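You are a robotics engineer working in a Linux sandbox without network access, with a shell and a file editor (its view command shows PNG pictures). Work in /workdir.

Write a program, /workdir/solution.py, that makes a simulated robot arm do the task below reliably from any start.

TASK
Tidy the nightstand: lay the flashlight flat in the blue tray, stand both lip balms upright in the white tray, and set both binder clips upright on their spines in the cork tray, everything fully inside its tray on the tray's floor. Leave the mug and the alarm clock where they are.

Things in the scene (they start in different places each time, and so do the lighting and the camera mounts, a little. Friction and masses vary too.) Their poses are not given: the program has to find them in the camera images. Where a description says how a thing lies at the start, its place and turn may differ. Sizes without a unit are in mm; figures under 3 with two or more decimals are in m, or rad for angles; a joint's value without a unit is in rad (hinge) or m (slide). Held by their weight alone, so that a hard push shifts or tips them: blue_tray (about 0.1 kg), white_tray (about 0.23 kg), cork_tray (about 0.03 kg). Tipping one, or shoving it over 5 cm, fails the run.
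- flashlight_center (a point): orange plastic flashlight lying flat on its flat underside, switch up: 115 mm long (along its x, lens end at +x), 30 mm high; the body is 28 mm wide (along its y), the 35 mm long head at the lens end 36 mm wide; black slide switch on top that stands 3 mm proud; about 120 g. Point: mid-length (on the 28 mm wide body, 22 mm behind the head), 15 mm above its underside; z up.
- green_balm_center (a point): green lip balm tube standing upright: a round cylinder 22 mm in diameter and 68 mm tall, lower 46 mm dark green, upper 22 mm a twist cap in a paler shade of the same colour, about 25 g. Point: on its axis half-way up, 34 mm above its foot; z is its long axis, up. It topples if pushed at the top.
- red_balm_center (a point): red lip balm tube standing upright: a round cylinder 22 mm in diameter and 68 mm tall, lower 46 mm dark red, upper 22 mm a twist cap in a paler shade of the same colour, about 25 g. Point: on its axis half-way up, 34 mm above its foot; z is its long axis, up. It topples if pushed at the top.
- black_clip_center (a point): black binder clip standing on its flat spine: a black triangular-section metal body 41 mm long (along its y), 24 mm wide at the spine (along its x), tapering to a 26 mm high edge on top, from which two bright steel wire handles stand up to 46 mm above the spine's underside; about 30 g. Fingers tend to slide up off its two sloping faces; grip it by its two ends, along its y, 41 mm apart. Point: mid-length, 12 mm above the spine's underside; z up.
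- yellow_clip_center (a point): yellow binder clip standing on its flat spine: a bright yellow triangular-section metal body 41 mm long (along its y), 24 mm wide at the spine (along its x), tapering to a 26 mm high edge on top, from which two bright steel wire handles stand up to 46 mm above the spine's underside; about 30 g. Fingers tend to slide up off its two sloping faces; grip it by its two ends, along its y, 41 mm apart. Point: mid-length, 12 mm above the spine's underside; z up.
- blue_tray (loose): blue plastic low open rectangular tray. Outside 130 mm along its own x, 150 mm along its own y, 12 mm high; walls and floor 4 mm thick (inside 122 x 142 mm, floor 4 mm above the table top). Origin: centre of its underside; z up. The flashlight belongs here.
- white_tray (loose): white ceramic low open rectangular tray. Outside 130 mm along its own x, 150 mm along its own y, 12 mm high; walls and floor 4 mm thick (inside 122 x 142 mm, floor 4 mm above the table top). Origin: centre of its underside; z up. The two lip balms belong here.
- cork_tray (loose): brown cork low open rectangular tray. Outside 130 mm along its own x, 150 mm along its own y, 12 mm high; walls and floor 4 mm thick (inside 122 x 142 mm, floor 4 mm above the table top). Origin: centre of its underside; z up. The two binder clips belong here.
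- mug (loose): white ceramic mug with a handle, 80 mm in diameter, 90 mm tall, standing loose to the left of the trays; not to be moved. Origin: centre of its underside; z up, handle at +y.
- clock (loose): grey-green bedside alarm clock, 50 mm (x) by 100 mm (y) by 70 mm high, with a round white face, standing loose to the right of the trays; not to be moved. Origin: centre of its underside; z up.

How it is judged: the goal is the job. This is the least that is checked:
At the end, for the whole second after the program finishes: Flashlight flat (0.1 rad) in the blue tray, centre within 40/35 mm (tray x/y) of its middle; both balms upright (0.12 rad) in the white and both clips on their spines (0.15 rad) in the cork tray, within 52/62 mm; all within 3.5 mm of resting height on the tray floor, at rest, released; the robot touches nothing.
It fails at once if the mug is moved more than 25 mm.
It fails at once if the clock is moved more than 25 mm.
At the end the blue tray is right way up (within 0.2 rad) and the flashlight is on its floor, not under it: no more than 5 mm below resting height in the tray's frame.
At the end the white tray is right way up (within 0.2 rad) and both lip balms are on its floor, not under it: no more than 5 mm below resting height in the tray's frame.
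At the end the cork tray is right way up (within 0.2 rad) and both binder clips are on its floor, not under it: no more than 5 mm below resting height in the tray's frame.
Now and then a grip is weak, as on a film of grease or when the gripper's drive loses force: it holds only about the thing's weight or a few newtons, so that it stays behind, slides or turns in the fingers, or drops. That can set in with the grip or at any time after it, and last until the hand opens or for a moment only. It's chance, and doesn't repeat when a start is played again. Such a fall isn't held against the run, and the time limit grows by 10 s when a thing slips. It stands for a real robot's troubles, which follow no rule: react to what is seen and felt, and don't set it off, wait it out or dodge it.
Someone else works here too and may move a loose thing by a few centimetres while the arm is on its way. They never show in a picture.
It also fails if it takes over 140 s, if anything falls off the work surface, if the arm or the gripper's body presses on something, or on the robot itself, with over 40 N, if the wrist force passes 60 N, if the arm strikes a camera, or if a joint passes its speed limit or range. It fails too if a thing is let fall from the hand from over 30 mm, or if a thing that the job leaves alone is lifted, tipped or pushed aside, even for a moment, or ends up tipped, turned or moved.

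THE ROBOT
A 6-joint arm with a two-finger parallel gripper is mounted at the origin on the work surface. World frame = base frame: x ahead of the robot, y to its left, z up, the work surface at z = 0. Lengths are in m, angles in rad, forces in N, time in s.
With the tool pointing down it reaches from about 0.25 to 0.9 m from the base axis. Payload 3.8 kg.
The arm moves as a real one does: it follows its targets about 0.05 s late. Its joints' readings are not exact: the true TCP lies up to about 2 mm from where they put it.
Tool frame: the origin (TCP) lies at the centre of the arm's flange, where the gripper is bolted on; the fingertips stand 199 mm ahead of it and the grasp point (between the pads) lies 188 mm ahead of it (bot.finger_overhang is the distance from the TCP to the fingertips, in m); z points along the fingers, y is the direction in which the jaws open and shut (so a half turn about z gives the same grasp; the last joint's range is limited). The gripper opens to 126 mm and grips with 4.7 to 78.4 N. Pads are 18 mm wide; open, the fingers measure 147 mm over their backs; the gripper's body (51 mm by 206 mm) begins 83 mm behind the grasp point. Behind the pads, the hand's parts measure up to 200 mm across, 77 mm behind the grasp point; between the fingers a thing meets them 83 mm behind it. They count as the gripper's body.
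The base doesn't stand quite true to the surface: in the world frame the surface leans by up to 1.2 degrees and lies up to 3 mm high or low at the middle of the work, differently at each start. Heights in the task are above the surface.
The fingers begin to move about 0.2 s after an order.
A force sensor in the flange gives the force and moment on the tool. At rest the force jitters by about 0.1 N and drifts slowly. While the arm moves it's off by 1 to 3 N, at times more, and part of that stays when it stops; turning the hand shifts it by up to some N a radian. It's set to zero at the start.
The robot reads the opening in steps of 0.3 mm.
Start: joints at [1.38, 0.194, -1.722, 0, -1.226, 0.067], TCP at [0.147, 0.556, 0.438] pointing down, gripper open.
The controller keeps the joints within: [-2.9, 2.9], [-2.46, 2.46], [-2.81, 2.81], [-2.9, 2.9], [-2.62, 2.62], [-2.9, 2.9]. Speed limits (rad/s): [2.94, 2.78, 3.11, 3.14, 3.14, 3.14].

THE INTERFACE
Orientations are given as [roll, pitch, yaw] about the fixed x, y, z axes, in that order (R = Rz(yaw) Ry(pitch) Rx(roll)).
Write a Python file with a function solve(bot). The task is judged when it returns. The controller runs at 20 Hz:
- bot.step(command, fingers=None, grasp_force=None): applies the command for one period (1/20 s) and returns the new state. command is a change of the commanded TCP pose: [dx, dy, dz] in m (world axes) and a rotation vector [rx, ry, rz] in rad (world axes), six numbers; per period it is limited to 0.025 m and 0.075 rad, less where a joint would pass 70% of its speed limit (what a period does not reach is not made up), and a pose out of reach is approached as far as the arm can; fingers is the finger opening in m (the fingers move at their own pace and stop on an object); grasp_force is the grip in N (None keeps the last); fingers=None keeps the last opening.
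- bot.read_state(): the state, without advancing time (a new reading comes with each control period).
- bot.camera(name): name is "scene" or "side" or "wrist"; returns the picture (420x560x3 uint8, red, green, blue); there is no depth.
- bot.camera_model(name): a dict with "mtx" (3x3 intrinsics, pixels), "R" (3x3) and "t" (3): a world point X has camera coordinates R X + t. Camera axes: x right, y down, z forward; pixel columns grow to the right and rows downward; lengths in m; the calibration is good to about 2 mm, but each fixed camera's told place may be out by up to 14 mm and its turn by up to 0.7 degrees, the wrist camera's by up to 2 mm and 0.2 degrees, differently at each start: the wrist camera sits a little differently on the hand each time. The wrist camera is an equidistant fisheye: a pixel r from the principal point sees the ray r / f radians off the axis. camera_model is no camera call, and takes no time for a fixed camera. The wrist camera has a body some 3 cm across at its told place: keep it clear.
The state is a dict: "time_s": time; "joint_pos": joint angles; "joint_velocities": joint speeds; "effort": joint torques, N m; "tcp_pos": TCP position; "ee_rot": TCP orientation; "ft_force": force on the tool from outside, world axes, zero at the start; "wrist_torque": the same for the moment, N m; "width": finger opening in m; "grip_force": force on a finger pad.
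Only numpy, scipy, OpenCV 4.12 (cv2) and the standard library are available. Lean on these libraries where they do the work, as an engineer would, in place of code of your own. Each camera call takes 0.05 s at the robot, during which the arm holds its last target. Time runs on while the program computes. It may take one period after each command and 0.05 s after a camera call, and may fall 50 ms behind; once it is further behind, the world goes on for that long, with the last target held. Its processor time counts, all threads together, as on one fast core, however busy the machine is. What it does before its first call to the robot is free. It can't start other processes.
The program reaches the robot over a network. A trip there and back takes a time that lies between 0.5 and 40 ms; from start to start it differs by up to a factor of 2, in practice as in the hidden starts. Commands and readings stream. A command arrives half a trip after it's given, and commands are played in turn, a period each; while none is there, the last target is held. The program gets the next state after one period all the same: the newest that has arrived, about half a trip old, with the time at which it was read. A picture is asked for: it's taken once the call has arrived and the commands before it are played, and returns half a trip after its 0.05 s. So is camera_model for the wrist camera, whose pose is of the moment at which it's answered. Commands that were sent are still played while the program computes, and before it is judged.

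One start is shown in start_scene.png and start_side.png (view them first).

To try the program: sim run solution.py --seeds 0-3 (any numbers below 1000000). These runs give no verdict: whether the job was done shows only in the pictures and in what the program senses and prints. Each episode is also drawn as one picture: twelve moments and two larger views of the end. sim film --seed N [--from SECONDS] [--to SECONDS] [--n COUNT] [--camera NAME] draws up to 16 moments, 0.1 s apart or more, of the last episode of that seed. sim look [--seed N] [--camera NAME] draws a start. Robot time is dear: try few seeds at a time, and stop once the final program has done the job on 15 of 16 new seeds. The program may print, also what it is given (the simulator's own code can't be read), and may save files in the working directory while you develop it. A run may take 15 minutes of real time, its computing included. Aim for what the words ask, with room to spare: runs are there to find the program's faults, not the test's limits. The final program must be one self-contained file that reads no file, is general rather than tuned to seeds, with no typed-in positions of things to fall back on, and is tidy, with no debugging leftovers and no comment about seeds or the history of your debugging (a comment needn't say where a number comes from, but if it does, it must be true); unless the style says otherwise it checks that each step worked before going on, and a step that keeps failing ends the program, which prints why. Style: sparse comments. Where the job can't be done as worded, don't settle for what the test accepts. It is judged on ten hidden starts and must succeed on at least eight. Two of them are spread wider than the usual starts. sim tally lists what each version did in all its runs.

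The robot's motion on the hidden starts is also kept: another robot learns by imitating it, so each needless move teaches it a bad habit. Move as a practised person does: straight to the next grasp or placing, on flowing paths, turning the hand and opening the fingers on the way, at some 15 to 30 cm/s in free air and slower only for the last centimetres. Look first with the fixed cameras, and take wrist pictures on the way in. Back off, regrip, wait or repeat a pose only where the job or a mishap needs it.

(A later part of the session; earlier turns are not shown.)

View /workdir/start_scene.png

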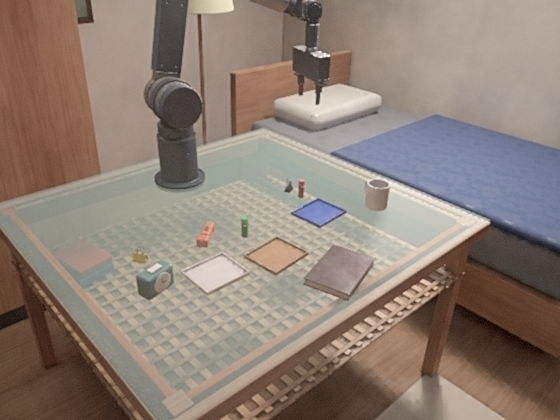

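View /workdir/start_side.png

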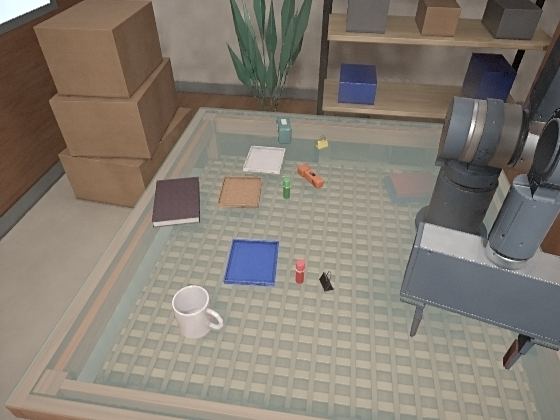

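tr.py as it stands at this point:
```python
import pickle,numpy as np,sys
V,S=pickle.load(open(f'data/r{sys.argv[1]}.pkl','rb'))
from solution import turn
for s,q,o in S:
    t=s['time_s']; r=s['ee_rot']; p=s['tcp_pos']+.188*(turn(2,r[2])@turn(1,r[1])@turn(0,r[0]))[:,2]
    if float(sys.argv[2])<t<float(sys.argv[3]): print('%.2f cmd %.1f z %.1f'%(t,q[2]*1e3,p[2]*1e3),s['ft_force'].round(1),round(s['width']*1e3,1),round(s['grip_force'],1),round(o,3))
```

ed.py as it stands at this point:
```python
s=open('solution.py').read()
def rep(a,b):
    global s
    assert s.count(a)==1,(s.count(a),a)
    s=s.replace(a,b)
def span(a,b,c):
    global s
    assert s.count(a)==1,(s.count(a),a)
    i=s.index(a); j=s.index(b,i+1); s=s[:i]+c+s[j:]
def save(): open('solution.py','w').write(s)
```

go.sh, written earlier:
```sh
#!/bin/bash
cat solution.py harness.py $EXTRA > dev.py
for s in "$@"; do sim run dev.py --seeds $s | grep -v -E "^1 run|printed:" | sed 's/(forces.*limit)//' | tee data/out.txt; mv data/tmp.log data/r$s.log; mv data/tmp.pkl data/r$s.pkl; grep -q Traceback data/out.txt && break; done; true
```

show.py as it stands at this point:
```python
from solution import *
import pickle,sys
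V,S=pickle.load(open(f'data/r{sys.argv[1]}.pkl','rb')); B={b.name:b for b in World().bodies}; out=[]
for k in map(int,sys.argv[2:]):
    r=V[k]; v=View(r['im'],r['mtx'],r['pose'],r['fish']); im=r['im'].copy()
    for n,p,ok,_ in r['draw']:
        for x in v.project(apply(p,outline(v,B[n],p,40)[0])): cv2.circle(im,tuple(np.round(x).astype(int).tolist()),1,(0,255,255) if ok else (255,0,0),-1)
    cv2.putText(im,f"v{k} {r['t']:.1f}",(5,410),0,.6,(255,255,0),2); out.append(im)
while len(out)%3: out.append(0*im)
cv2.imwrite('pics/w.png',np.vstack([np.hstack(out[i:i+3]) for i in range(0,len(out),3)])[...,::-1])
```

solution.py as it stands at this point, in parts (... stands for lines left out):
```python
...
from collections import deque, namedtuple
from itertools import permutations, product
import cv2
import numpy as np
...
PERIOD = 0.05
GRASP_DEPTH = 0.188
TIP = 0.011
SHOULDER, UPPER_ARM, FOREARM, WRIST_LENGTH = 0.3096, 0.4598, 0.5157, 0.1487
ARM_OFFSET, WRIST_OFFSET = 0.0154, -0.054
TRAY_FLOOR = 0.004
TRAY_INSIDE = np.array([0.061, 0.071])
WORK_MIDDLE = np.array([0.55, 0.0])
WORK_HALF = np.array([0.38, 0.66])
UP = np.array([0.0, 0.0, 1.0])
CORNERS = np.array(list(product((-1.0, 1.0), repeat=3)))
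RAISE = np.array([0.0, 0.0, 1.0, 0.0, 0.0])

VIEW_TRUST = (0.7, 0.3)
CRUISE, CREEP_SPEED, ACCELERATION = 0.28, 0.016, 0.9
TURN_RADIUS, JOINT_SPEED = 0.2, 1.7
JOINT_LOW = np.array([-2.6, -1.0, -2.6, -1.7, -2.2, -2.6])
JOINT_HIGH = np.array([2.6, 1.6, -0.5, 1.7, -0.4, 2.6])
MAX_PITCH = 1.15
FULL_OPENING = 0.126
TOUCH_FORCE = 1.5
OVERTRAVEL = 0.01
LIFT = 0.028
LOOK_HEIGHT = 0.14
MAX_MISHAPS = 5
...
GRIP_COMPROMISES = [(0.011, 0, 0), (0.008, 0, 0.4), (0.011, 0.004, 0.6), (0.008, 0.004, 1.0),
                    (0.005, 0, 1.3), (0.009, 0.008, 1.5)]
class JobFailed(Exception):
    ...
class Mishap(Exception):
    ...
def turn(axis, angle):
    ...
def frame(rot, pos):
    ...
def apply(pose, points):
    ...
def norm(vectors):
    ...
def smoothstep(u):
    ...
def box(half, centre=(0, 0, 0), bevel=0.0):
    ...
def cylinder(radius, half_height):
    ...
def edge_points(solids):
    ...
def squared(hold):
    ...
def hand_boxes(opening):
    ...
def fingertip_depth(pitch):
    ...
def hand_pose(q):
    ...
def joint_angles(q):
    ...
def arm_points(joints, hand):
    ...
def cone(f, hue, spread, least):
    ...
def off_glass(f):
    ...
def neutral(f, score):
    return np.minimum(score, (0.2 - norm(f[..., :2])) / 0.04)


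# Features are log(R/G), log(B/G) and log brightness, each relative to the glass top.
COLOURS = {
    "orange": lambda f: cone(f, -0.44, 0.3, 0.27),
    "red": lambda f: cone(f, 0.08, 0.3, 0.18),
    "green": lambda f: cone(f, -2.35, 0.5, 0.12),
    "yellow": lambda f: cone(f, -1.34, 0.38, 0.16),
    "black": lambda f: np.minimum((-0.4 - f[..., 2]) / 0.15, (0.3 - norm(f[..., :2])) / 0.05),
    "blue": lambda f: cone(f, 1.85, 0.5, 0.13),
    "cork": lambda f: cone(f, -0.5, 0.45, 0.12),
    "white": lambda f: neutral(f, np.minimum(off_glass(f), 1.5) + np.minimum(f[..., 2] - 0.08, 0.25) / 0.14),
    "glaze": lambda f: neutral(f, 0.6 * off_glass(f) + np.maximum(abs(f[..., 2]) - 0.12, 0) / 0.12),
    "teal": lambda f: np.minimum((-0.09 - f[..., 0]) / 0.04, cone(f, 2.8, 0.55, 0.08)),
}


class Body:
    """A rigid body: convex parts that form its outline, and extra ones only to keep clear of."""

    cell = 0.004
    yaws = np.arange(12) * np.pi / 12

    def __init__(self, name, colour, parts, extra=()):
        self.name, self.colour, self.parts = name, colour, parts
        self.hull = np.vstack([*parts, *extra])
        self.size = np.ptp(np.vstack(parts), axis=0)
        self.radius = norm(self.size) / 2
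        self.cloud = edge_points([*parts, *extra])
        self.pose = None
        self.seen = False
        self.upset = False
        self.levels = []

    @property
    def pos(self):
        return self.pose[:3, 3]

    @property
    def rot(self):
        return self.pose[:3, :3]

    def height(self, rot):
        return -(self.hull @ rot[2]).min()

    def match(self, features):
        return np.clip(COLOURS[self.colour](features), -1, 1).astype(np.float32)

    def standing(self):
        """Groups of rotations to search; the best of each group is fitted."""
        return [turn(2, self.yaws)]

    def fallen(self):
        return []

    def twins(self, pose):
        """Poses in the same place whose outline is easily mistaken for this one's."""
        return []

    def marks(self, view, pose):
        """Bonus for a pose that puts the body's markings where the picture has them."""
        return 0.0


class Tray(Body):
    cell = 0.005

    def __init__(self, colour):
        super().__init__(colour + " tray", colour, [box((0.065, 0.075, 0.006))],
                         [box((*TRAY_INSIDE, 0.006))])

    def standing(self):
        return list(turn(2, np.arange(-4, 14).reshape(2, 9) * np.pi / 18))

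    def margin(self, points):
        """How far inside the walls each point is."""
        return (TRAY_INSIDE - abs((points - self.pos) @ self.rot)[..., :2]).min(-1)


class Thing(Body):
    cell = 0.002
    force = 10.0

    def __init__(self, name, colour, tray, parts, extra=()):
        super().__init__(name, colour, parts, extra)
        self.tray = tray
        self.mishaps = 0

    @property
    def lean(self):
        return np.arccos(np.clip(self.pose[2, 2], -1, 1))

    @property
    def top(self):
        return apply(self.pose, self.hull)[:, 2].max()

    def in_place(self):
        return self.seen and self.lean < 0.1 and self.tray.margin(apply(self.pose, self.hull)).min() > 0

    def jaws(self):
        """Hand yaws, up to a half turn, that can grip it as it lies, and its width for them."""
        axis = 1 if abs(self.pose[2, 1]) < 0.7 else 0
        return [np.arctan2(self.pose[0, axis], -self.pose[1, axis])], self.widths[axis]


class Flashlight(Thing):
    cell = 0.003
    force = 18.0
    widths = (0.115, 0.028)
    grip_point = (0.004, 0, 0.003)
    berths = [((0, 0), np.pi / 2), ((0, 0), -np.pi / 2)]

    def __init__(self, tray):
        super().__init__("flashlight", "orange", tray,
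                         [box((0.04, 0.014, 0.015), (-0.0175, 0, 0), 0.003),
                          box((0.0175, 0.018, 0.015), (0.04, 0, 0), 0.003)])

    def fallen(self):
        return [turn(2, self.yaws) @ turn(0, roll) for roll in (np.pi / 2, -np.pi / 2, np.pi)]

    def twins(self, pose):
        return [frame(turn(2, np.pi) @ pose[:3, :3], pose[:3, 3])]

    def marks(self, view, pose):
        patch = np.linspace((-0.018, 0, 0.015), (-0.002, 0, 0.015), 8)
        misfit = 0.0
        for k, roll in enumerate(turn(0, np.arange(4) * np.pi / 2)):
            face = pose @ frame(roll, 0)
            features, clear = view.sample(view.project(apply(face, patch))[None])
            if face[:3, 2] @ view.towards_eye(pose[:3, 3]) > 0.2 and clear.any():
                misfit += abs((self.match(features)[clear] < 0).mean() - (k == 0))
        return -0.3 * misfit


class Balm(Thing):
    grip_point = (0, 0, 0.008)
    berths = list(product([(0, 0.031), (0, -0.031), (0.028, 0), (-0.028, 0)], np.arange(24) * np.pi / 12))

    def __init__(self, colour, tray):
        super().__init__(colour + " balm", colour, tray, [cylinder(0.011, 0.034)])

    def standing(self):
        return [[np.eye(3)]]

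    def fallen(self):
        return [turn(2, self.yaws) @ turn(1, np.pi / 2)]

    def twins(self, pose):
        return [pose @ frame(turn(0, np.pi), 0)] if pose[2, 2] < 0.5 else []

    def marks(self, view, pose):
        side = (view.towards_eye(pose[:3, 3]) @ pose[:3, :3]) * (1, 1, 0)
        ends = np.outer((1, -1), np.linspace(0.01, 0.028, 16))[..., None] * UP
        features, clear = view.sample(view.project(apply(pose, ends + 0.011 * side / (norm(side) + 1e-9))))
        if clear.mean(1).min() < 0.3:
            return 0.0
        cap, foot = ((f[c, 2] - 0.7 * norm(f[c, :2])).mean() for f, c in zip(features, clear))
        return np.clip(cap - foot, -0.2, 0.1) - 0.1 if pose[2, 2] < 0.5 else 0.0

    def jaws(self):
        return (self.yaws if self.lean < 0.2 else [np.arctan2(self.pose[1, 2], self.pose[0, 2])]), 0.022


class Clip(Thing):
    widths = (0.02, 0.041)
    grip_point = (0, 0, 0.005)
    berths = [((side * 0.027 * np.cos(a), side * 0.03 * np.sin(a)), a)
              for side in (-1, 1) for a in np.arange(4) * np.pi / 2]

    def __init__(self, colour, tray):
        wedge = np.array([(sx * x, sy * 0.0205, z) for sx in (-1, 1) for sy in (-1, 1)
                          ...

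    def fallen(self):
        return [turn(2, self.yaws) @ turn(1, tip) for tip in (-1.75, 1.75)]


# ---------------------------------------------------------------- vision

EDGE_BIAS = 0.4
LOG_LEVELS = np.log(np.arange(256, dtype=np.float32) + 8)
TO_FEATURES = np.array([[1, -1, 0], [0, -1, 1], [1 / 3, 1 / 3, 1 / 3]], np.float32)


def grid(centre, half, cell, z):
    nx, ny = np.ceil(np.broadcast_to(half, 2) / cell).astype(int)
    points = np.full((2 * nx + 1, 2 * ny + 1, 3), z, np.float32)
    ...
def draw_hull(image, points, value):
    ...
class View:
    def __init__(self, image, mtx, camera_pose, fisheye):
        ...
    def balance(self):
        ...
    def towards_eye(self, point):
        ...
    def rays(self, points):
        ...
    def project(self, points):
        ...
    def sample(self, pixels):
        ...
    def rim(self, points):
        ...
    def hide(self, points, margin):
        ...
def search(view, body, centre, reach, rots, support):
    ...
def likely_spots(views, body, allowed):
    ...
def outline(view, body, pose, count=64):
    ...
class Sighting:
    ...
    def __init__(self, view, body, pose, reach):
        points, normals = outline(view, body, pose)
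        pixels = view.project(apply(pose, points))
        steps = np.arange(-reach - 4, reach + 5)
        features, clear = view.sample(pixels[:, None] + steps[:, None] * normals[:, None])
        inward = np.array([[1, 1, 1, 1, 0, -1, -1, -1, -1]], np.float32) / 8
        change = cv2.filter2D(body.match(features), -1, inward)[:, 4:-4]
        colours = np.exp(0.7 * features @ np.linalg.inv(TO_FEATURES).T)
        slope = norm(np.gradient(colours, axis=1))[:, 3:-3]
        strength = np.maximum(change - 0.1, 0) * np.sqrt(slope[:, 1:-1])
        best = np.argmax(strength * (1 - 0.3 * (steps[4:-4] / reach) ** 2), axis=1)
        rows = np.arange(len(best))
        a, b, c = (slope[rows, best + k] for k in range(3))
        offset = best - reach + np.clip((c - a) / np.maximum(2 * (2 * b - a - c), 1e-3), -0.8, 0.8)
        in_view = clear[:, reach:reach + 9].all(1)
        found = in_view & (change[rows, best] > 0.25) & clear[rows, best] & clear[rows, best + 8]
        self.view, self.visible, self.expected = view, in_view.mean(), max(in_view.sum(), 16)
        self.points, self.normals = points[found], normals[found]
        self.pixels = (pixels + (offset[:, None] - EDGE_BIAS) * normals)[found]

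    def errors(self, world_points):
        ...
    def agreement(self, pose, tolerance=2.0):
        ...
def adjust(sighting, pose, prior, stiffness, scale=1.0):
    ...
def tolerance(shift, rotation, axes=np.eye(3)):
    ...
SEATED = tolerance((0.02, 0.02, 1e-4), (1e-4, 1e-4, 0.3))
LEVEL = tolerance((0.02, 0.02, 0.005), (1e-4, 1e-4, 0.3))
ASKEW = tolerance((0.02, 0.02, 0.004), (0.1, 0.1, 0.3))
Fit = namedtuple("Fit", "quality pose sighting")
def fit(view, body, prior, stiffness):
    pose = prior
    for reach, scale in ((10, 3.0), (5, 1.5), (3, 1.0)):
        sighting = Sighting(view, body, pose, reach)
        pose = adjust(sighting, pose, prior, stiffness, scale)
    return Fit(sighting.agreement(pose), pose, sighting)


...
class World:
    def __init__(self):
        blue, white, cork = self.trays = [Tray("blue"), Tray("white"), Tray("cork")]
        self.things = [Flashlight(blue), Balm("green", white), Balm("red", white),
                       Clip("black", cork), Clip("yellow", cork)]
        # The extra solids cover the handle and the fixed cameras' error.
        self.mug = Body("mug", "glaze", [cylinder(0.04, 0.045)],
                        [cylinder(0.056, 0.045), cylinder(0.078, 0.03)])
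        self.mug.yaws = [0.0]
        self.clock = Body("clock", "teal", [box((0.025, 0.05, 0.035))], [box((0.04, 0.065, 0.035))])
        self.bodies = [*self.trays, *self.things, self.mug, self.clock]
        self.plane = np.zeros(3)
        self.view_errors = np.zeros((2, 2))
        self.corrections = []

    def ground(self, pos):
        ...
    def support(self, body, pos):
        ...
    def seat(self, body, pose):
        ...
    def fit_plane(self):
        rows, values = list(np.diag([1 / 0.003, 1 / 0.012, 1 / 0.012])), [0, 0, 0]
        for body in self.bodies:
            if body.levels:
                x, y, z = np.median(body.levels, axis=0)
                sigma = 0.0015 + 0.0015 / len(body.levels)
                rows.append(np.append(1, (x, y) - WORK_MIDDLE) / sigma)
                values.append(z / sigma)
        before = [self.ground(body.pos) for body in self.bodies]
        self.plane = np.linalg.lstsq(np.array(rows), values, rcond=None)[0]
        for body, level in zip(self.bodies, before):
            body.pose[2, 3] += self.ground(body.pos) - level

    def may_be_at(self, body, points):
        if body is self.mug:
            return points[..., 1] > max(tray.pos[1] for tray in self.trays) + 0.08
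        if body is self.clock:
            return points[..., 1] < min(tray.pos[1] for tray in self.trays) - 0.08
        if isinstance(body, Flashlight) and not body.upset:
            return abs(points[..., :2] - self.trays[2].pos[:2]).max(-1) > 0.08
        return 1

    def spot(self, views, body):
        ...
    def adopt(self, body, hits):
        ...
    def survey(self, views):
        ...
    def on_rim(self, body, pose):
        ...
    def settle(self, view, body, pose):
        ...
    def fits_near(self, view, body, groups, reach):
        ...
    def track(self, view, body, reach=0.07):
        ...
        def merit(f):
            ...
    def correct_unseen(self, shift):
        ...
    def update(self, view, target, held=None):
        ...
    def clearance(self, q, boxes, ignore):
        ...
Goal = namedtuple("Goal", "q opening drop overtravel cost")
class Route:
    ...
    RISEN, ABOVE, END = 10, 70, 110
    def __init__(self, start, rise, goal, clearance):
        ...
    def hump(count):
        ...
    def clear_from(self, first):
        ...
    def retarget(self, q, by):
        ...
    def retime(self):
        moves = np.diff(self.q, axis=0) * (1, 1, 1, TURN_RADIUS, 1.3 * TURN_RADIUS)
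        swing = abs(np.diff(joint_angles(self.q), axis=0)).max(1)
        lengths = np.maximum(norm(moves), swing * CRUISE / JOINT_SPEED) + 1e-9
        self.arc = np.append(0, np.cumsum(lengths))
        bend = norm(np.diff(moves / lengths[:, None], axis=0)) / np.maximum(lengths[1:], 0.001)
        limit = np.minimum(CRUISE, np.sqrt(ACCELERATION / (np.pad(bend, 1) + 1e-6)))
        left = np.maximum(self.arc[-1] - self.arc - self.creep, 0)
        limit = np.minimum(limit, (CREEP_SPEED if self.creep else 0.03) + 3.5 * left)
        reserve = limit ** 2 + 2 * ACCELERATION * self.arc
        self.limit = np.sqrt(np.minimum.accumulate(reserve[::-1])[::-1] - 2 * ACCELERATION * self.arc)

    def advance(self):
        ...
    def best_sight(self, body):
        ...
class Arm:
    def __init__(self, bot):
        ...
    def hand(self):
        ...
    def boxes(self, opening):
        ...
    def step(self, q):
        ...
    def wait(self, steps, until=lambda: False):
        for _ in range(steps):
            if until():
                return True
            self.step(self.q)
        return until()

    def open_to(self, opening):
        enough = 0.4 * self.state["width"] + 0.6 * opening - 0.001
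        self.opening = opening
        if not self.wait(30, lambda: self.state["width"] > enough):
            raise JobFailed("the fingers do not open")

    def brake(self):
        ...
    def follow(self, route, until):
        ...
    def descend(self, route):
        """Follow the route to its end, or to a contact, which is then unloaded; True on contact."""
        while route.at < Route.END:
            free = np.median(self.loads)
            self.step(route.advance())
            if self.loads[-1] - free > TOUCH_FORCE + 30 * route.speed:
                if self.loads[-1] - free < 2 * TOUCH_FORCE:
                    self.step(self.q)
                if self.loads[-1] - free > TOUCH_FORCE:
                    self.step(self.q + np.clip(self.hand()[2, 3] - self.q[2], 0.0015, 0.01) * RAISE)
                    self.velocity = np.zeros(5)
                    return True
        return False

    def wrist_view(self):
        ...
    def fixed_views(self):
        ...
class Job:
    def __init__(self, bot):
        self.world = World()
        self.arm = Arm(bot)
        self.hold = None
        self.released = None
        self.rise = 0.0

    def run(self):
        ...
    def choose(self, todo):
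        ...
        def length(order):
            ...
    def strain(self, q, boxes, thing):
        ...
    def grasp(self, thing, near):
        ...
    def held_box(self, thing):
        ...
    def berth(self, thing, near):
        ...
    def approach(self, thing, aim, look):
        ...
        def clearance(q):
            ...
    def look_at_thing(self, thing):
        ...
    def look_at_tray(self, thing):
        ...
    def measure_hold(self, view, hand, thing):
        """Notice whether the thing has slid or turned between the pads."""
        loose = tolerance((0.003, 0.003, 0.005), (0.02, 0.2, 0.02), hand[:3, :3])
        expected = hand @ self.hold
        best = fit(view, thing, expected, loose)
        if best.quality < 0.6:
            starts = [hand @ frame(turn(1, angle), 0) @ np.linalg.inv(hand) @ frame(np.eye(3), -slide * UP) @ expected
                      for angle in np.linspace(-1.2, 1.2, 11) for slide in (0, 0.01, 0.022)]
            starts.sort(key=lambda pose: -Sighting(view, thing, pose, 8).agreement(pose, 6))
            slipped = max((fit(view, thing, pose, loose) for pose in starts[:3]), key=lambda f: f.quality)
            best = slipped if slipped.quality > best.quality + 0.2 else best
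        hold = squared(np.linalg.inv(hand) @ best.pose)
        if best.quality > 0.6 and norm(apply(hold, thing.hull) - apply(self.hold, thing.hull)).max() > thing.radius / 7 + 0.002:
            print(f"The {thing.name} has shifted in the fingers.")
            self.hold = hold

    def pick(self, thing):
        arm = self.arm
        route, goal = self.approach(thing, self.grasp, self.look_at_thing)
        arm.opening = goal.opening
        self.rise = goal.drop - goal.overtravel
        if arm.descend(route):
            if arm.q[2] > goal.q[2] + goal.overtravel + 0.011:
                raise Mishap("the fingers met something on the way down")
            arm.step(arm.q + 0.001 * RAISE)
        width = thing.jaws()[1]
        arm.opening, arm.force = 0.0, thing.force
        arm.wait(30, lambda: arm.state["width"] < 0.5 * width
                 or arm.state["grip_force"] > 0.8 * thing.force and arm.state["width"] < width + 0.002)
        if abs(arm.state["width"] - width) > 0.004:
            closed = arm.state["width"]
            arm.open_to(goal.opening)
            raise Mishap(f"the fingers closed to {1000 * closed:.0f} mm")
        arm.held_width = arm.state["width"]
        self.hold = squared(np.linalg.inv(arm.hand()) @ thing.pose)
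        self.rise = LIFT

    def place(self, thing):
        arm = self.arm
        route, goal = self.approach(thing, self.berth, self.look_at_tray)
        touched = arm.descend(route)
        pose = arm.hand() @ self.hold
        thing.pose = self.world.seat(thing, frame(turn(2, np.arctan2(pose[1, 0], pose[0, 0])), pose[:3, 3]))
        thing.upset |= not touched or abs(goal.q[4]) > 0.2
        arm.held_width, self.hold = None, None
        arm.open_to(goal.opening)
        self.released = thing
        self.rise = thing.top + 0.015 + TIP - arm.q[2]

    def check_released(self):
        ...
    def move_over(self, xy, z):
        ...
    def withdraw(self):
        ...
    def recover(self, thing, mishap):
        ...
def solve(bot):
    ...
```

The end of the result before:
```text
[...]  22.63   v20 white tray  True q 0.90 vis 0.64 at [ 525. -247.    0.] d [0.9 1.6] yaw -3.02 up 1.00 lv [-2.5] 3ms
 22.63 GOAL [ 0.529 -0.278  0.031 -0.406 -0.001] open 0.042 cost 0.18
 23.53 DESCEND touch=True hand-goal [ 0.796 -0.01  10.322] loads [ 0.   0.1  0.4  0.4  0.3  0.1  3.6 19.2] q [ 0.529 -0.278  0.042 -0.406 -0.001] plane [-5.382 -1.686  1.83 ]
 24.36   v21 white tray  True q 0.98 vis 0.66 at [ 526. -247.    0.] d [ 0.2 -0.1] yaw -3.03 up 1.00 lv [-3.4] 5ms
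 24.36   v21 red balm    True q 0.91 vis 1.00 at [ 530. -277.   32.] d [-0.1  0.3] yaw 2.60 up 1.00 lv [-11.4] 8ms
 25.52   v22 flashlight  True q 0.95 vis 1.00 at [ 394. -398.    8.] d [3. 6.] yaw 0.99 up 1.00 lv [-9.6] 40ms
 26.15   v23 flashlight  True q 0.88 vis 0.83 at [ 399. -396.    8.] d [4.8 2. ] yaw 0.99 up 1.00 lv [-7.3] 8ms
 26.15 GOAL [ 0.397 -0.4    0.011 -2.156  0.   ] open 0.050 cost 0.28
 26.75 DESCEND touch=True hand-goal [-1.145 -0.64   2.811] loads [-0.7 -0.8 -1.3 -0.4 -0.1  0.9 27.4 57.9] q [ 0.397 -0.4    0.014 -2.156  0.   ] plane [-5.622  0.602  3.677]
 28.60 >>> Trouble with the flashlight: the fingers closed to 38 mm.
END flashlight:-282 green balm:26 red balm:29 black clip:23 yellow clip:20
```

```bash
cd /workdir; export OPENBLAS_NUM_THREADS=1; cat > ba.py <<'E'
import solution
from solution import *
import pickle,sys
from scipy.optimize import least_squares
np.set_printoptions(precision=2,suppress=True,linewidth=200)
solution.EDGE_BIAS=0
for seed in sys.argv[1:]:
  V,S=pickle.load(open(f'data/r{seed}.pkl','rb')); B={b.name:b for b in World().bodies}; names=list(B)[:8]; obs=[]; keys={}
  for b in B.values(): b.edge_bias=0
  Mt=frame(cv2.Rodrigues(np.array([-0.19792,-0.19957,1.56178]))[0],(0.07365,-0.02151,0.0193-.188))
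  for r in V:
    if not r['fish']: continue
    v=View(r['im'],r['mtx'],r['pose'],True); H=r['pose']@np.linalg.inv(Mt)
    for h,c in hand_boxes(r['width']): v.hide(apply(H,box(h,c)),3)
    v.balance()
    for n,p,ok,_ in r['draw']:
        if not ok or norm(p[:3,3]-H[:3,3])<.02: continue
        f=fit(v,B[n],p,tolerance((.02,.02,.02),(1e-4,1e-4,.3)))
        if f.quality<.7 or f.sighting.visible<.55: continue
        key=next((k for k in keys if k[0]==n and norm(keys[k][:2,3]-p[:2,3])<.02),(n,len(keys))); keys.setdefault(key,f.pose); obs.append((list(keys).index(key),n,f))
  K=list(keys)
  def res(x):
    r=[x[:6]/[.0012,.0012,.0012,.004,.004,.004]*3,x[6:14]*.1]
    for i,n,f in obs:
        y=x[14+3*i:][:3]; si=f.sighting
        l=apply(si.view.to_camera,si.points@f.pose[:3,:3].T+keys[K[i]][:3,3]+y)@cv2.Rodrigues(x[3:6])[0].T+x[:3]
        rr=norm(l[:,:2])[:,None]; px=l[:,:2]/rr*np.arctan2(rr,l[:,2:])*si.view.mtx[0,0]+si.view.mtx[:2,2]
        r.append(((px-si.pixels)*si.normals).sum(1)-x[6+names.index(n)])
    return np.concatenate(r)
  o=least_squares(res,np.zeros(14+3*len(K)),loss='soft_l1',x_scale='jac',max_nfev=25); print(seed,o.x[:6]*1000,'inset px',o.x[6:14])
  for i,k in sorted(enumerate(K),key=lambda e:keys[e[1]][1,3]):
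    h=B[k[0]].height(np.eye(3)); print('  %-12s'%k[0],(1000*(keys[k][:3,3]+o.x[14+3*i:][:3]-h*UP)).round(1),np.array([1000*(f.pose[2,3]-h) for j,n,f in obs if j==i]).round(1))
E
python3 ba.py 0 1; python3 tr.py 1 26.5 27.3
```

```text
0 [ 3.17  2.37 -0.01  2.47 -6.95 -3.3 ] inset px [-0.16  1.5   1.8   1.2   0.57  0.45  0.12 -0.02]
  black clip   [ 342.1 -254.7    0.4] [-2.7  0.2]
  red balm     [ 523.2 -131.7    1.7] [-1.4 -2.5 -2.6  1.2]
  white tray   [ 685.5 -130.5   -0.4] [ -0.7  -3.2 -14.6  -2.8 -14.  -15.5]
  green balm   [ 657.7 -130.5    5.3] [4.3 0.1 1.1 3.5 2.9 1.9]
  red balm     [ 715.9 -127.7    5.5] [3.9]
  green balm   [469.8 -30.6   7.7] [2.4 3.7]
  flashlight   [437.4  64.6   4.2] [-0.9 -0.2 -2.  -3.5 -8.5 -3.2 -3.1]
  black clip   [631.9 100.4   8.7] [8.]
  cork tray    [629.7 127.9   5.8] [-7.1  2.   3.6  2.6]
  yellow clip  [629.7 159.4   9.4] [9.4 8.5 7.9 8.6]
  blue tray    [527.7 348.    5.6] [5.8 6.2 6.9]
  flashlight   [528.6 350.5  10.6] [1.9]
  yellow clip  [353.3 355.    5.8] [ 4.8 11.7]
1 [  0.23  -2.61  -0.09 -15.49   0.13  -0.12] inset px [ 0.74  0.86  1.57  1.65  0.81  0.48  0.3  -0.57]
  flashlight   [ 398.2 -400.3    5. ] [-7.1 -4.2]
  red balm     [ 531.8 -277.7    0.9] [-6.2]
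  white tray   [ 527.8 -247.8    0.3] [-1.6 -1.4 -2.4 -1.6 -3.6 -1.8 -1.3 -2.2]
  green balm   [ 525.2 -217.     4.6] [ -5.1  -4.8  -3.8 -14.1]
  red balm     [ 532.7 -118.9    0.6] [ -5.3  -4.5  -7.3  -5.3  -6.3  -7.8 -11.5]
  blue tray    [679.2 -83.8  -0.4] [-4.3 -3.2 -2.2 -5.2]
  green balm   [508.   22.    3.9] [-3.8 -5.6 -8. ]
  cork tray    [688.1 121.2  -0.8] [-5.8 -3.5 -4.8 -4.1 -4.2]
  black clip   [662.9 120.8   3.4] [ 1.2 -1.5]
  yellow clip  [715.8 123.3  -0.9] [4.7]
  yellow clip  [404.6 171.9  -5.8] [-3.1  4.5]
  black clip   [489.5 377.5   1.7] [-3.5  0.3]
26.55 cmd 16.8 z 19.7 [-6.8 12.6 -0.4] 49.9 0.0 0.05
26.60 cmd 14.5 z 17.1 [-6.7 13.4 -0.1] 49.9 0.0 0.05
26.65 cmd 12.6 z 15.2 [-6.6 12.7  0.9] 49.9 0.0 0.05
26.70 cmd 10.9 z 13.9 [-11.9  15.2  27.4] 49.9 14.6 0.05
26.75 cmd 13.9 z 13.6 [-14.1  21.1  57.9] 50.2 28.8 0.05
26.80 cmd 14.9 z 13.7 [-14.9  19.3  52.1] 50.2 25.7 0.05
26.85 cmd 14.9 z 13.8 [-14.6  17.1  36.5] 50.2 17.8 0.0
26.90 cmd 14.9 z 13.8 [-14.4  17.2  35.3] 50.2 17.2 0.0
26.95 cmd 14.9 z 13.8 [-14.5  17.1  35.1] 50.2 17.2 0.0
27.00 cmd 14.9 z 13.8 [-14.3  16.9  35.2] 50.2 17.2 0.0
27.05 cmd 14.9 z 13.7 [-26.9  20.5  41.2] 47.7 20.0 0.0
27.10 cmd 14.9 z 13.4 [-41.6  26.5  49.7] 39.9 25.8 0.0
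27.15 cmd 14.9 z 13.4 [-29.   23.9  48.8] 38.4 24.2 0.0
27.20 cmd 14.9 z 13.4 [-29.1  24.2  49.1] 38.4 24.3 0.0
27.25 cmd 14.9 z 13.4 [-29.2  24.2  49.1] 38.4 24.3 0.0
```

```bash
cd /workdir; export OPENBLAS_NUM_THREADS=1; cat > rv.py <<'E'
from solution import *
import pickle,sys
np.set_printoptions(precision=2,suppress=True,linewidth=200)
Mt=frame(cv2.Rodrigues(np.array([-0.19792,-0.19957,1.56178]))[0],(0.07365,-0.02151,0.0193-.188))
def load(seed): return pickle.load(open(f'data/r{seed}.pkl','rb'))[0]
def mk(r):
    v=View(r['im'],r['mtx'],r['pose'],r['fish']); H=r['pose']@np.linalg.inv(Mt)
    if r['fish']:
        for h,c in hand_boxes(r['width']): v.hide(apply(H,box(h,c)),3)
    v.balance(); return v,H
E
python3 - <<'E'
from rv import *
o=[]
for sd,k in ((0,18),(0,16),(1,18)):
    r=load(sd)[k]; v,H=mk(r); f=v.features-v.glass
    g=lambda a:np.repeat(np.clip(128+a*127,0,255).astype('u1')[...,None],3,2)
    o.append(np.hstack([r['im'],g(Tray('white').match(f)),g(off_glass(f)/2)]))
cv2.imwrite('pics/w.png',np.vstack(o)[...,::-1])
E
```

View /workdir/pics/w.png

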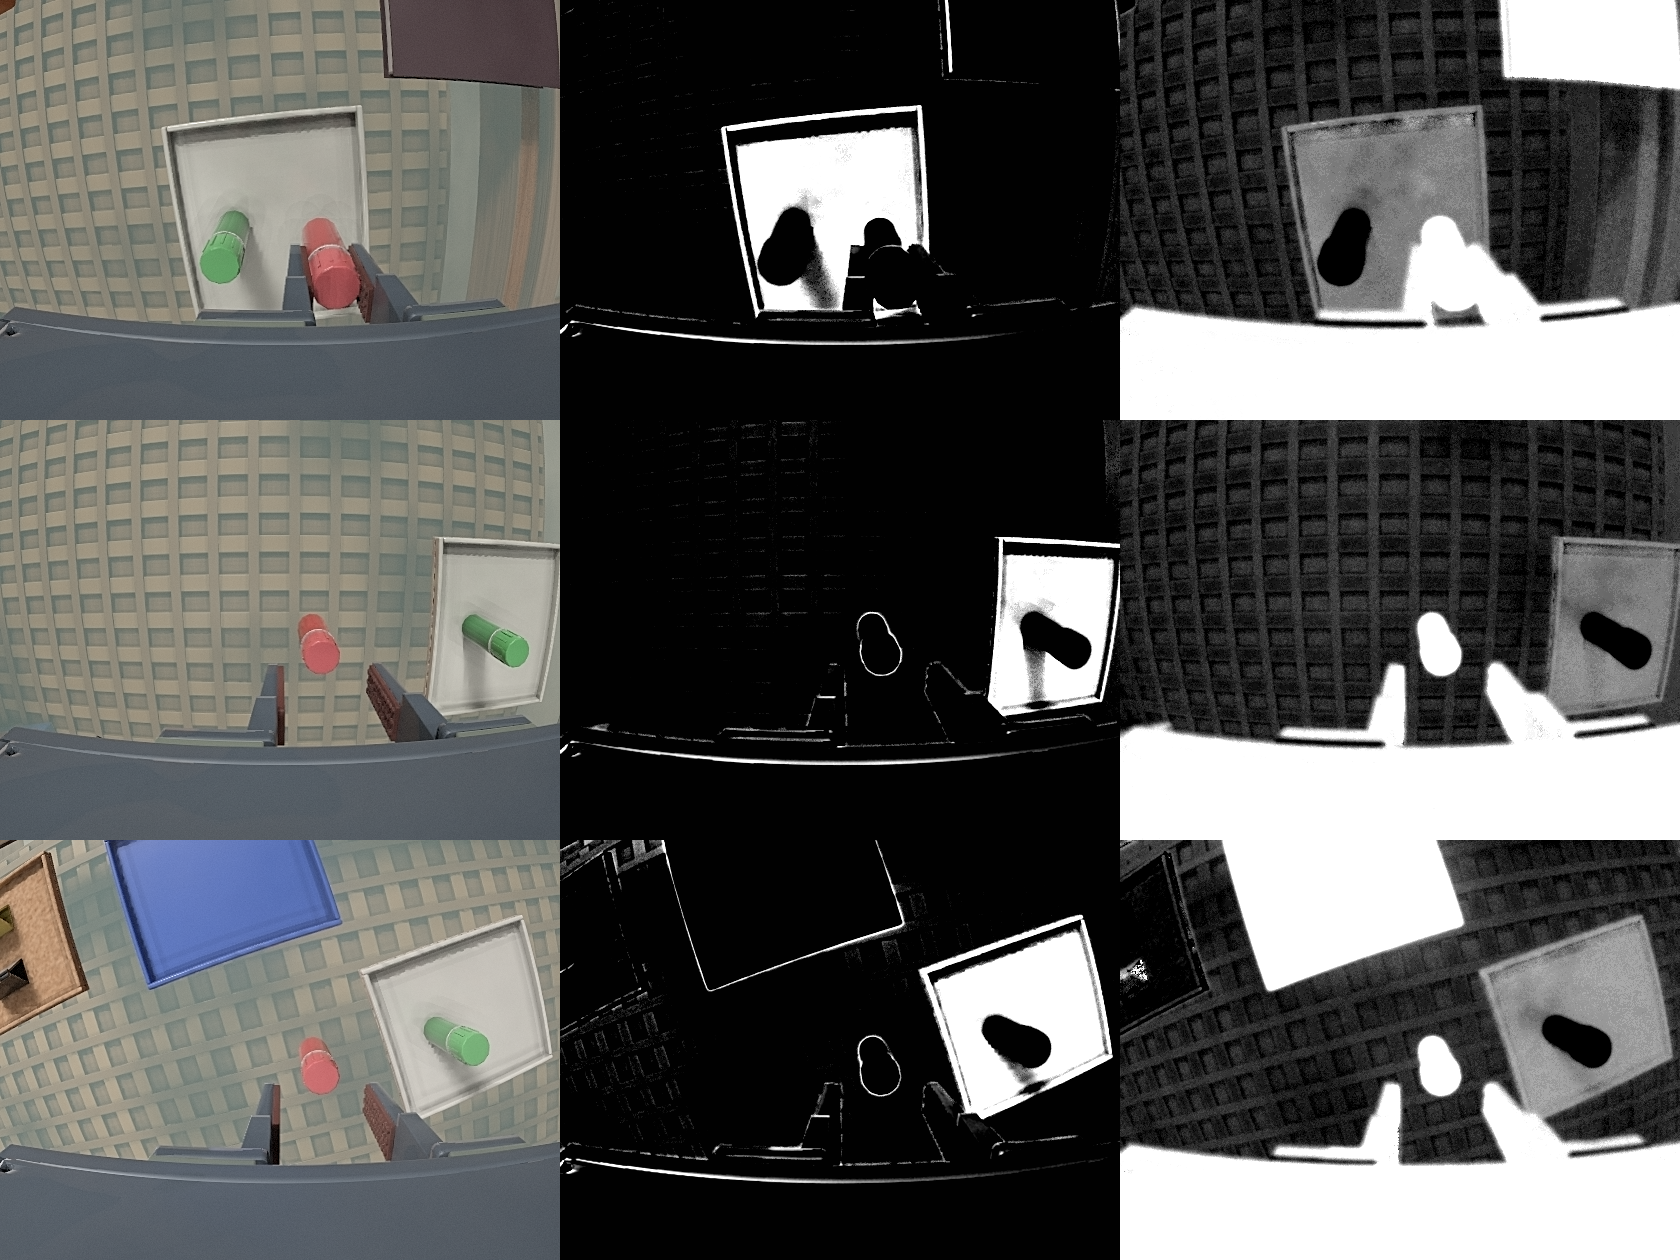

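```bash
cd /workdir; python3 - <<'E'
from ed import *
rep("EDGE_BIAS = 0.4\n","")
rep("(offset[:, None] - EDGE_BIAS)","(offset[:, None] + body.edge_inset)")
rep("    cell = 0.004\n","    cell = 0.004\n    edge_reach = 10\n    edge_inset = 0.7  # pixels by which rounded edges appear inside the model's\n")
rep("    cell = 0.005\n","    cell = 0.005\n    edge_reach = 18\n")
rep("    cell = 0.003\n","    cell = 0.003\n    edge_inset = 1.0\n")
rep("    widths = (0.02, 0.041)\n    grip_point = (0, 0, 0.005)","    edge_inset = 0.0\n    widths = (0.02, 0.041)\n    grip_point = (0, 0, 0.008)")
rep("(0.004, 0, 0.003)","(0.004, 0, 0.006)")
rep("        change = cv2.filter2D(body.match(features), -1, inward)[:, 4:-4]\n",'''        match = body.match(features)
        if isinstance(body, Tray):
            # Only the outermost edge counts: a shaded inner wall makes a second one.
            solid = np.where(clear, np.minimum(match, np.roll(match, 1, axis=1)), np.float32(-1))
            match = np.maximum(match, np.maximum.accumulate(solid[:, ::-1], axis=1)[:, ::-1])
        change = cv2.filter2D(match, -1, inward)[:, 4:-4]
''')
rep("((10, 3.0), (5, 1.5)","((body.edge_reach, 3.0), (5, 1.5)")
rep('''                    self.step(self.q + np.clip(self.hand()[2, 3] - self.q[2], 0.0015, 0.01) * RAISE)
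                    self.velocity = np.zeros(5)
                    return True
        return False
''','''                    self.unload(free)
                    return True
        return False

    def unload(self, free):
        self.step(self.q + np.clip(self.hand()[2, 3] - self.q[2], 0.0015, 0.01) * RAISE)
        for _ in range(0 if self.held_width else 20):
            if self.loads[-1] - free < TOUCH_FORCE:
                break
            self.step(self.q + 0.0005 * RAISE)
        self.velocity = np.zeros(5)
''')
rep('''        if arm.descend(route):
            if arm.q[2] > goal.q[2] + goal.overtravel + 0.011:
                raise Mishap("the fingers met something on the way down")
            arm.step(arm.q + 0.001 * RAISE)
''','''        if arm.descend(route) and arm.q[2] > goal.q[2] + goal.overtravel + 0.011:
            raise Mishap("the fingers met something on the way down")
''')
span("        arm.opening, arm.force = 0.0","        if abs(arm.state","        arm.close_on(width, thing.force)\n")
rep("    def open_to(self",'''    def close_on(self, width, force):
        self.opening, self.force = 0.0, force
        free = min(self.loads)
        for _ in range(25):
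            self.step(self.q + 0.001 * RAISE * (self.loads[-1] - free > 4 * TOUCH_FORCE))
            gap = self.state["width"] - width
            if gap < -0.5 * width or gap < 0.002 and self.state["grip_force"] > 0.8 * force:
                break

    def open_to(self''')
rep("(CREEP_SPEED if self.creep else 0.03) + 3.5 * left","CREEP_SPEED + 4 * left")
rep("0.28, 0.016, 0.9","0.28, 0.015, 0.9")
rep("        self.corrections = []\n","        self.corrections = []\n        self.climbs = []\n")
rep("sigma = 0.0015 + 0.0015 / len(body.levels)","sigma = (0.001 if body in self.trays else 0.002) * (1 + 1 / len(body.levels))")
rep("        before = [self.ground(body.pos) for","""        for climb in self.climbs:
            rows.append(np.append(0, climb[:2]) / 0.0015)
            values.append(climb[2] / 0.0015)
        before = [self.ground(body.pos) for""")
rep("    def may_be_at(",'''    def note_contact(self, start, end):
        """A thing lifted from the table at start touched a tray's floor at end."""
        climb = end - start - TRAY_FLOOR * UP
        if abs(climb[2] - self.ground(end) + self.ground(start)) < 0.007:
            self.climbs.append(climb)
            self.fit_plane()

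    def may_be_at(''')
rep("        pose = arm.hand() @ self.hold\n","        pose = arm.hand() @ self.hold\n        if touched and not thing.upset:\n            self.world.note_contact(self.lifted_from, pose[:3, 3])\n")
rep("        self.rise = LIFT\n","        self.lifted_from = thing.pos.copy()\n        self.rise = LIFT\n")
rep("        self.hold = None\n","        self.hold = None\n        self.lifted_from = None\n")
rep("            self.hold = hold\n","            self.hold, thing.upset = hold, True\n")
save()
E
./go.sh 1 2 3 4; grep -h DESC data/r[1234].log | cut -c1-60,100-
```

```text
seed 1: ran (33.64 s, 0.33 s of it while the program computed)
  peaks : {'wrist_N': 22.93, 'joint_speed': 0.32}
     32.22 >>> Done: everything was seen in its tray.
    END flashlight:13 green balm:28 red balm:30 black clip:20 yellow clip:20
seed 1 drawn, picture: /workdir/pics/film_33_1.png
seed 2: ran (44.31 s, 0.69 s of it while the program computed)
  peaks : {'wrist_N': 32.8, 'joint_speed': 0.46}; upsets: ['flashlight was moved 19 mm at 8.9 s']
     20.12 >>> The flashlight has shifted in the fingers.
     42.88 >>> Done: everything was seen in its tray.
    END flashlight:12 green balm:21 red balm:24 black clip:24 yellow clip:29
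seed 2 drawn, picture: /workdir/pics/film_34_2.png
seed 3: ran (37.06 s, 0.35 s of it while the program computed)
  peaks : {'wrist_N': 27.82, 'joint_speed': 0.54}; upsets: ['flashlight was moved 25 mm at 1.9 s']
     17.37 >>> The green balm has shifted in the fingers.
     18.99 >>> The green balm has shifted in the fingers.
     35.61 >>> Done: everything was seen in its tray.
    END flashlight:12 green balm:24 red balm:21 black clip:25 yellow clip:21
seed 3 drawn, picture: /workdir/pics/film_35_3.png
seed 4: ran (33.35 s, 0.4 s of it while the program computed)
  peaks : {'wrist_N': 19.39, 'joint_speed': 0.46}
     31.93 >>> Done: everything was seen in its tray.
    END flashlight:11 green balm:30 red balm:29 black clip:28 yellow clip:25
seed 4 drawn, picture: /workdir/pics/film_36_4.png
  3.15 DESCEND touch=False hand-goal [0.645 0.955 2.477] loa 0.3] q [0.488 0.376 0.019 0.303 0.   ] plane [-0.263  0.261 -1.581]
  6.39 DESCEND touch=True hand-goal [0.818 0.076 8.453] load9.9] q [ 0.66   0.119  0.021  0.067 -0.002] plane [-1.596 -5.115 -0.982]
  9.35 DESCEND touch=False hand-goal [0.556 1.137 2.274] loa 0.3] q [ 0.405  0.172  0.021 -0.511  0.   ] plane [ -1.413 -10.456   2.407]
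 12.79 DESCEND touch=True hand-goal [0.912 0.128 6.863] load4.4] q [ 0.714  0.123  0.02   0.066 -0.002] plane [ -0.191 -11.644  -1.852]
 15.60 DESCEND touch=False hand-goal [0.884 0.69  1.832] loa-0.1] q [0.506 0.021 0.043 0.    0.   ] plane [  0.45  -16.773  -4.422]
 18.59 DESCEND touch=True hand-goal [0.889 0.218 9.438] load7.2] q [ 0.523 -0.217  0.048 -0.147 -0.002] plane [  0.066 -16.069  -2.842]
 20.96 DESCEND touch=False hand-goal [0.752 0.846 1.669] loa-0.1] q [ 0.532 -0.119  0.042 -0.262  0.   ] plane [ -0.079 -15.307  -1.701]
 23.74 DESCEND touch=True hand-goal [ 0.759 -0.542  9.442] l2 17.3] q [ 0.53  -0.278  0.047 -0.409 -0.002] plane [ -0.194 -15.137  -1.661]
 27.01 DESCEND touch=False hand-goal [-0.405 -0.576  2.394] .1  0.1] q [ 0.397 -0.401  0.023 -2.155  0.   ] plane [ -0.27  -14.798  -1.017]
 30.70 DESCEND touch=True hand-goal [0.602 0.624 9.166] load2.8] q [ 0.681 -0.088  0.023 -1.52  -0.001] plane [ -0.278 -14.987  -1.056]
  2.85 DESCEND touch=False hand-goal [0.761 0.483 1.959] loa 0. ] q [0.398 0.288 0.044 1.309 0.   ] plane [ 0.871 -2.117  4.006]
  7.38 DESCEND touch=True hand-goal [0.609 0.081 9.705] load0.2] q [ 0.595 -0.345  0.041  0.949 -0.002] plane [-1.319 -4.714 12.031]
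 10.88 DESCEND touch=False hand-goal [-0.266 -1.201  1.503] .1 -0.1] q [ 0.365 -0.315  0.016 -0.908  0.   ] plane [-1.478 -5.11  11.083]
 13.80 DESCEND touch=True hand-goal [ 0.776 -0.156 11.808] l1 17.5] q [ 0.536 -0.075  0.025 -1.492 -0.002] plane [-1.35  -6.288 10.76 ]
 17.00 DESCEND touch=False hand-goal [ 0.573 -0.061  1.882] .4 -0.3] q [ 0.387 -0.228  0.017  0.166  0.   ] plane [-0.988 -1.588 12.427]
 21.38 DESCEND touch=True hand-goal [0.212 0.519 5.211] load3.2] q [ 0.575  0.236  0.031  1.668 -0.064] plane [-0.651 -0.605 13.134]
 23.98 DESCEND touch=False hand-goal [0.344 0.599 1.321] loa 0.2] q [0.476 0.102 0.043 1.571 0.   ] plane [-0.467 -0.611 13.386]
 27.66 DESCEND touch=True hand-goal [ 0.014 -0.445  9.711] l5 17. ] q [ 0.653 -0.35   0.042  1.478 -0.001] plane [-0.049 -1.16  13.201]
 33.30 DESCEND touch=False hand-goal [0.004 0.505 1.232] loa[0.576 0.237 0.028 1.656 0.   ] plane [ 0.09  -0.574 13.139]
 34.91 DESCEND touch=True hand-goal [0.582 0.338 9.931] load1.9] q [ 0.575  0.237  0.029  1.671 -0.001] plane [ 0.077 -0.614 13.11 ]
 38.27 DESCEND touch=False hand-goal [ 0.724 -0.354  1.904] .3  0.1] q [ 0.518  0.016  0.02  -0.036  0.   ] plane [-0.069  0.563 13.483]
 41.41 DESCEND touch=True hand-goal [ 0.374 -0.635  9.273] l8 11.6] q [ 0.541 -0.135  0.023 -1.488 -0.002] plane [-0.068  0.57  13.487]
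  3.62 DESCEND touch=False hand-goal [0.679 0.45  1.838] loa-0.8] q [ 0.41   0.205  0.019 -0.471  0.   ] plane [-0.33   3.133 -2.837]
  6.46 DESCEND touch=True hand-goal [ 1.15 -0.07 11.61] load9.8] q [ 0.622  0.188  0.027  0.106 -0.002] plane [ 0.16   6.905 -1.184]
  8.81 DESCEND touch=False hand-goal [0.611 1.215 2.576] loa-0.3] q [0.515 0.221 0.042 0.    0.   ] plane [ 0.408 10.873 -0.424]
 12.48 DESCEND touch=True hand-goal [0.902 0.549 8.496] load0.5] q [ 0.615 -0.206  0.046  0.048 -0.002] plane [ 0.014 12.697  3.015]
 15.43 DESCEND touch=False hand-goal [ 0.174 -0.573  1.842] .1 -0.4] q [ 0.519 -0.388  0.04  -0.785  0.   ] plane [ 0.01  11.909  3.692]
 21.38 DESCEND touch=False hand-goal [-0.097 -0.363  1.902] .1 -0.2] q [ 0.671 -0.202  0.057 -1.522 -0.099] plane [ 0.016 11.911  3.503]
 24.52 DESCEND touch=False hand-goal [ 0.885 -0.013  2.491] .4 -0.1] q [ 0.442 -0.222  0.017 -0.355  0.   ] plane [-0.198 13.411  3.97 ]
 28.11 DESCEND touch=True hand-goal [ 0.533  1.217 12.183] l3 11.4] q [ 0.675  0.193  0.029  0.104 -0.002] plane [-0.178 13.627  3.895]
 31.26 DESCEND touch=False hand-goal [0.609 0.676 2.27 ] loa-0.6] q [0.464 0.108 0.02  1.56  0.   ] plane [-0.479 16.141  4.689]
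 34.14 DESCEND touch=True hand-goal [ 0.319  0.07  10.501] l5 25.8] q [ 0.698 -0.009  0.028  1.594 -0.002] plane [-0.477 16.154  4.689]
  2.93 DESCEND touch=False hand-goal [0.457 0.827 2.066] loa 0.4] q [0.453 0.362 0.022 1.464 0.   ] plane [ 0.682 -1.052  3.946]
  6.17 DESCEND touch=True hand-goal [0.347 0.443 9.65 ] load9.3] q [ 0.66   0.087  0.025  1.525 -0.002] plane [ 0.547 -1.074  4.13 ]
  8.87 DESCEND touch=False hand-goal [0.258 0.597 2.159] loa 0.3] q [0.527 0.064 0.021 2.418 0.   ] plane [ 0.442 -1.919  4.896]
 11.60 DESCEND touch=True hand-goal [ 0.445 -0.05   9.134] l  17.7] q [ 0.657  0.025  0.024  1.521 -0.002] plane [ 0.112 -3.008  3.946]
 14.28 DESCEND touch=False hand-goal [0.001 1.08  1.386] loa-0.2] q [0.531 0.202 0.042 1.571 0.   ] plane [ 0.593 -9.663 -1.964]
 18.02 DESCEND touch=True hand-goal [ 0.272 -0.208 10.294] l3 19.2] q [ 0.481 -0.304  0.049  1.582 -0.002] plane [  0.666 -10.057  -2.248]
 20.42 DESCEND touch=False hand-goal [0.848 0.834 2.106] loa[ 0.382 -0.204  0.045  1.571  0.   ] plane [  0.794 -10.64   -3.123]
 23.19 DESCEND touch=True hand-goal [-0.555 -0.329  9.425] l3 18.7] q [ 0.481 -0.365  0.049  1.578 -0.002] plane [  0.851 -10.828  -3.243]
 26.34 DESCEND touch=False hand-goal [0.817 0.726 1.927] loa-0.3] q [ 0.558 -0.191  0.023 -0.052  0.   ] plane [  1.001 -12.012  -3.28 ]
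 30.47 DESCEND touch=True hand-goal [-0.07   1.495  9.56 ] l9 15.5] q [ 0.628  0.343  0.025  1.572 -0.001] plane [  1.195 -11.67   -2.742]
```

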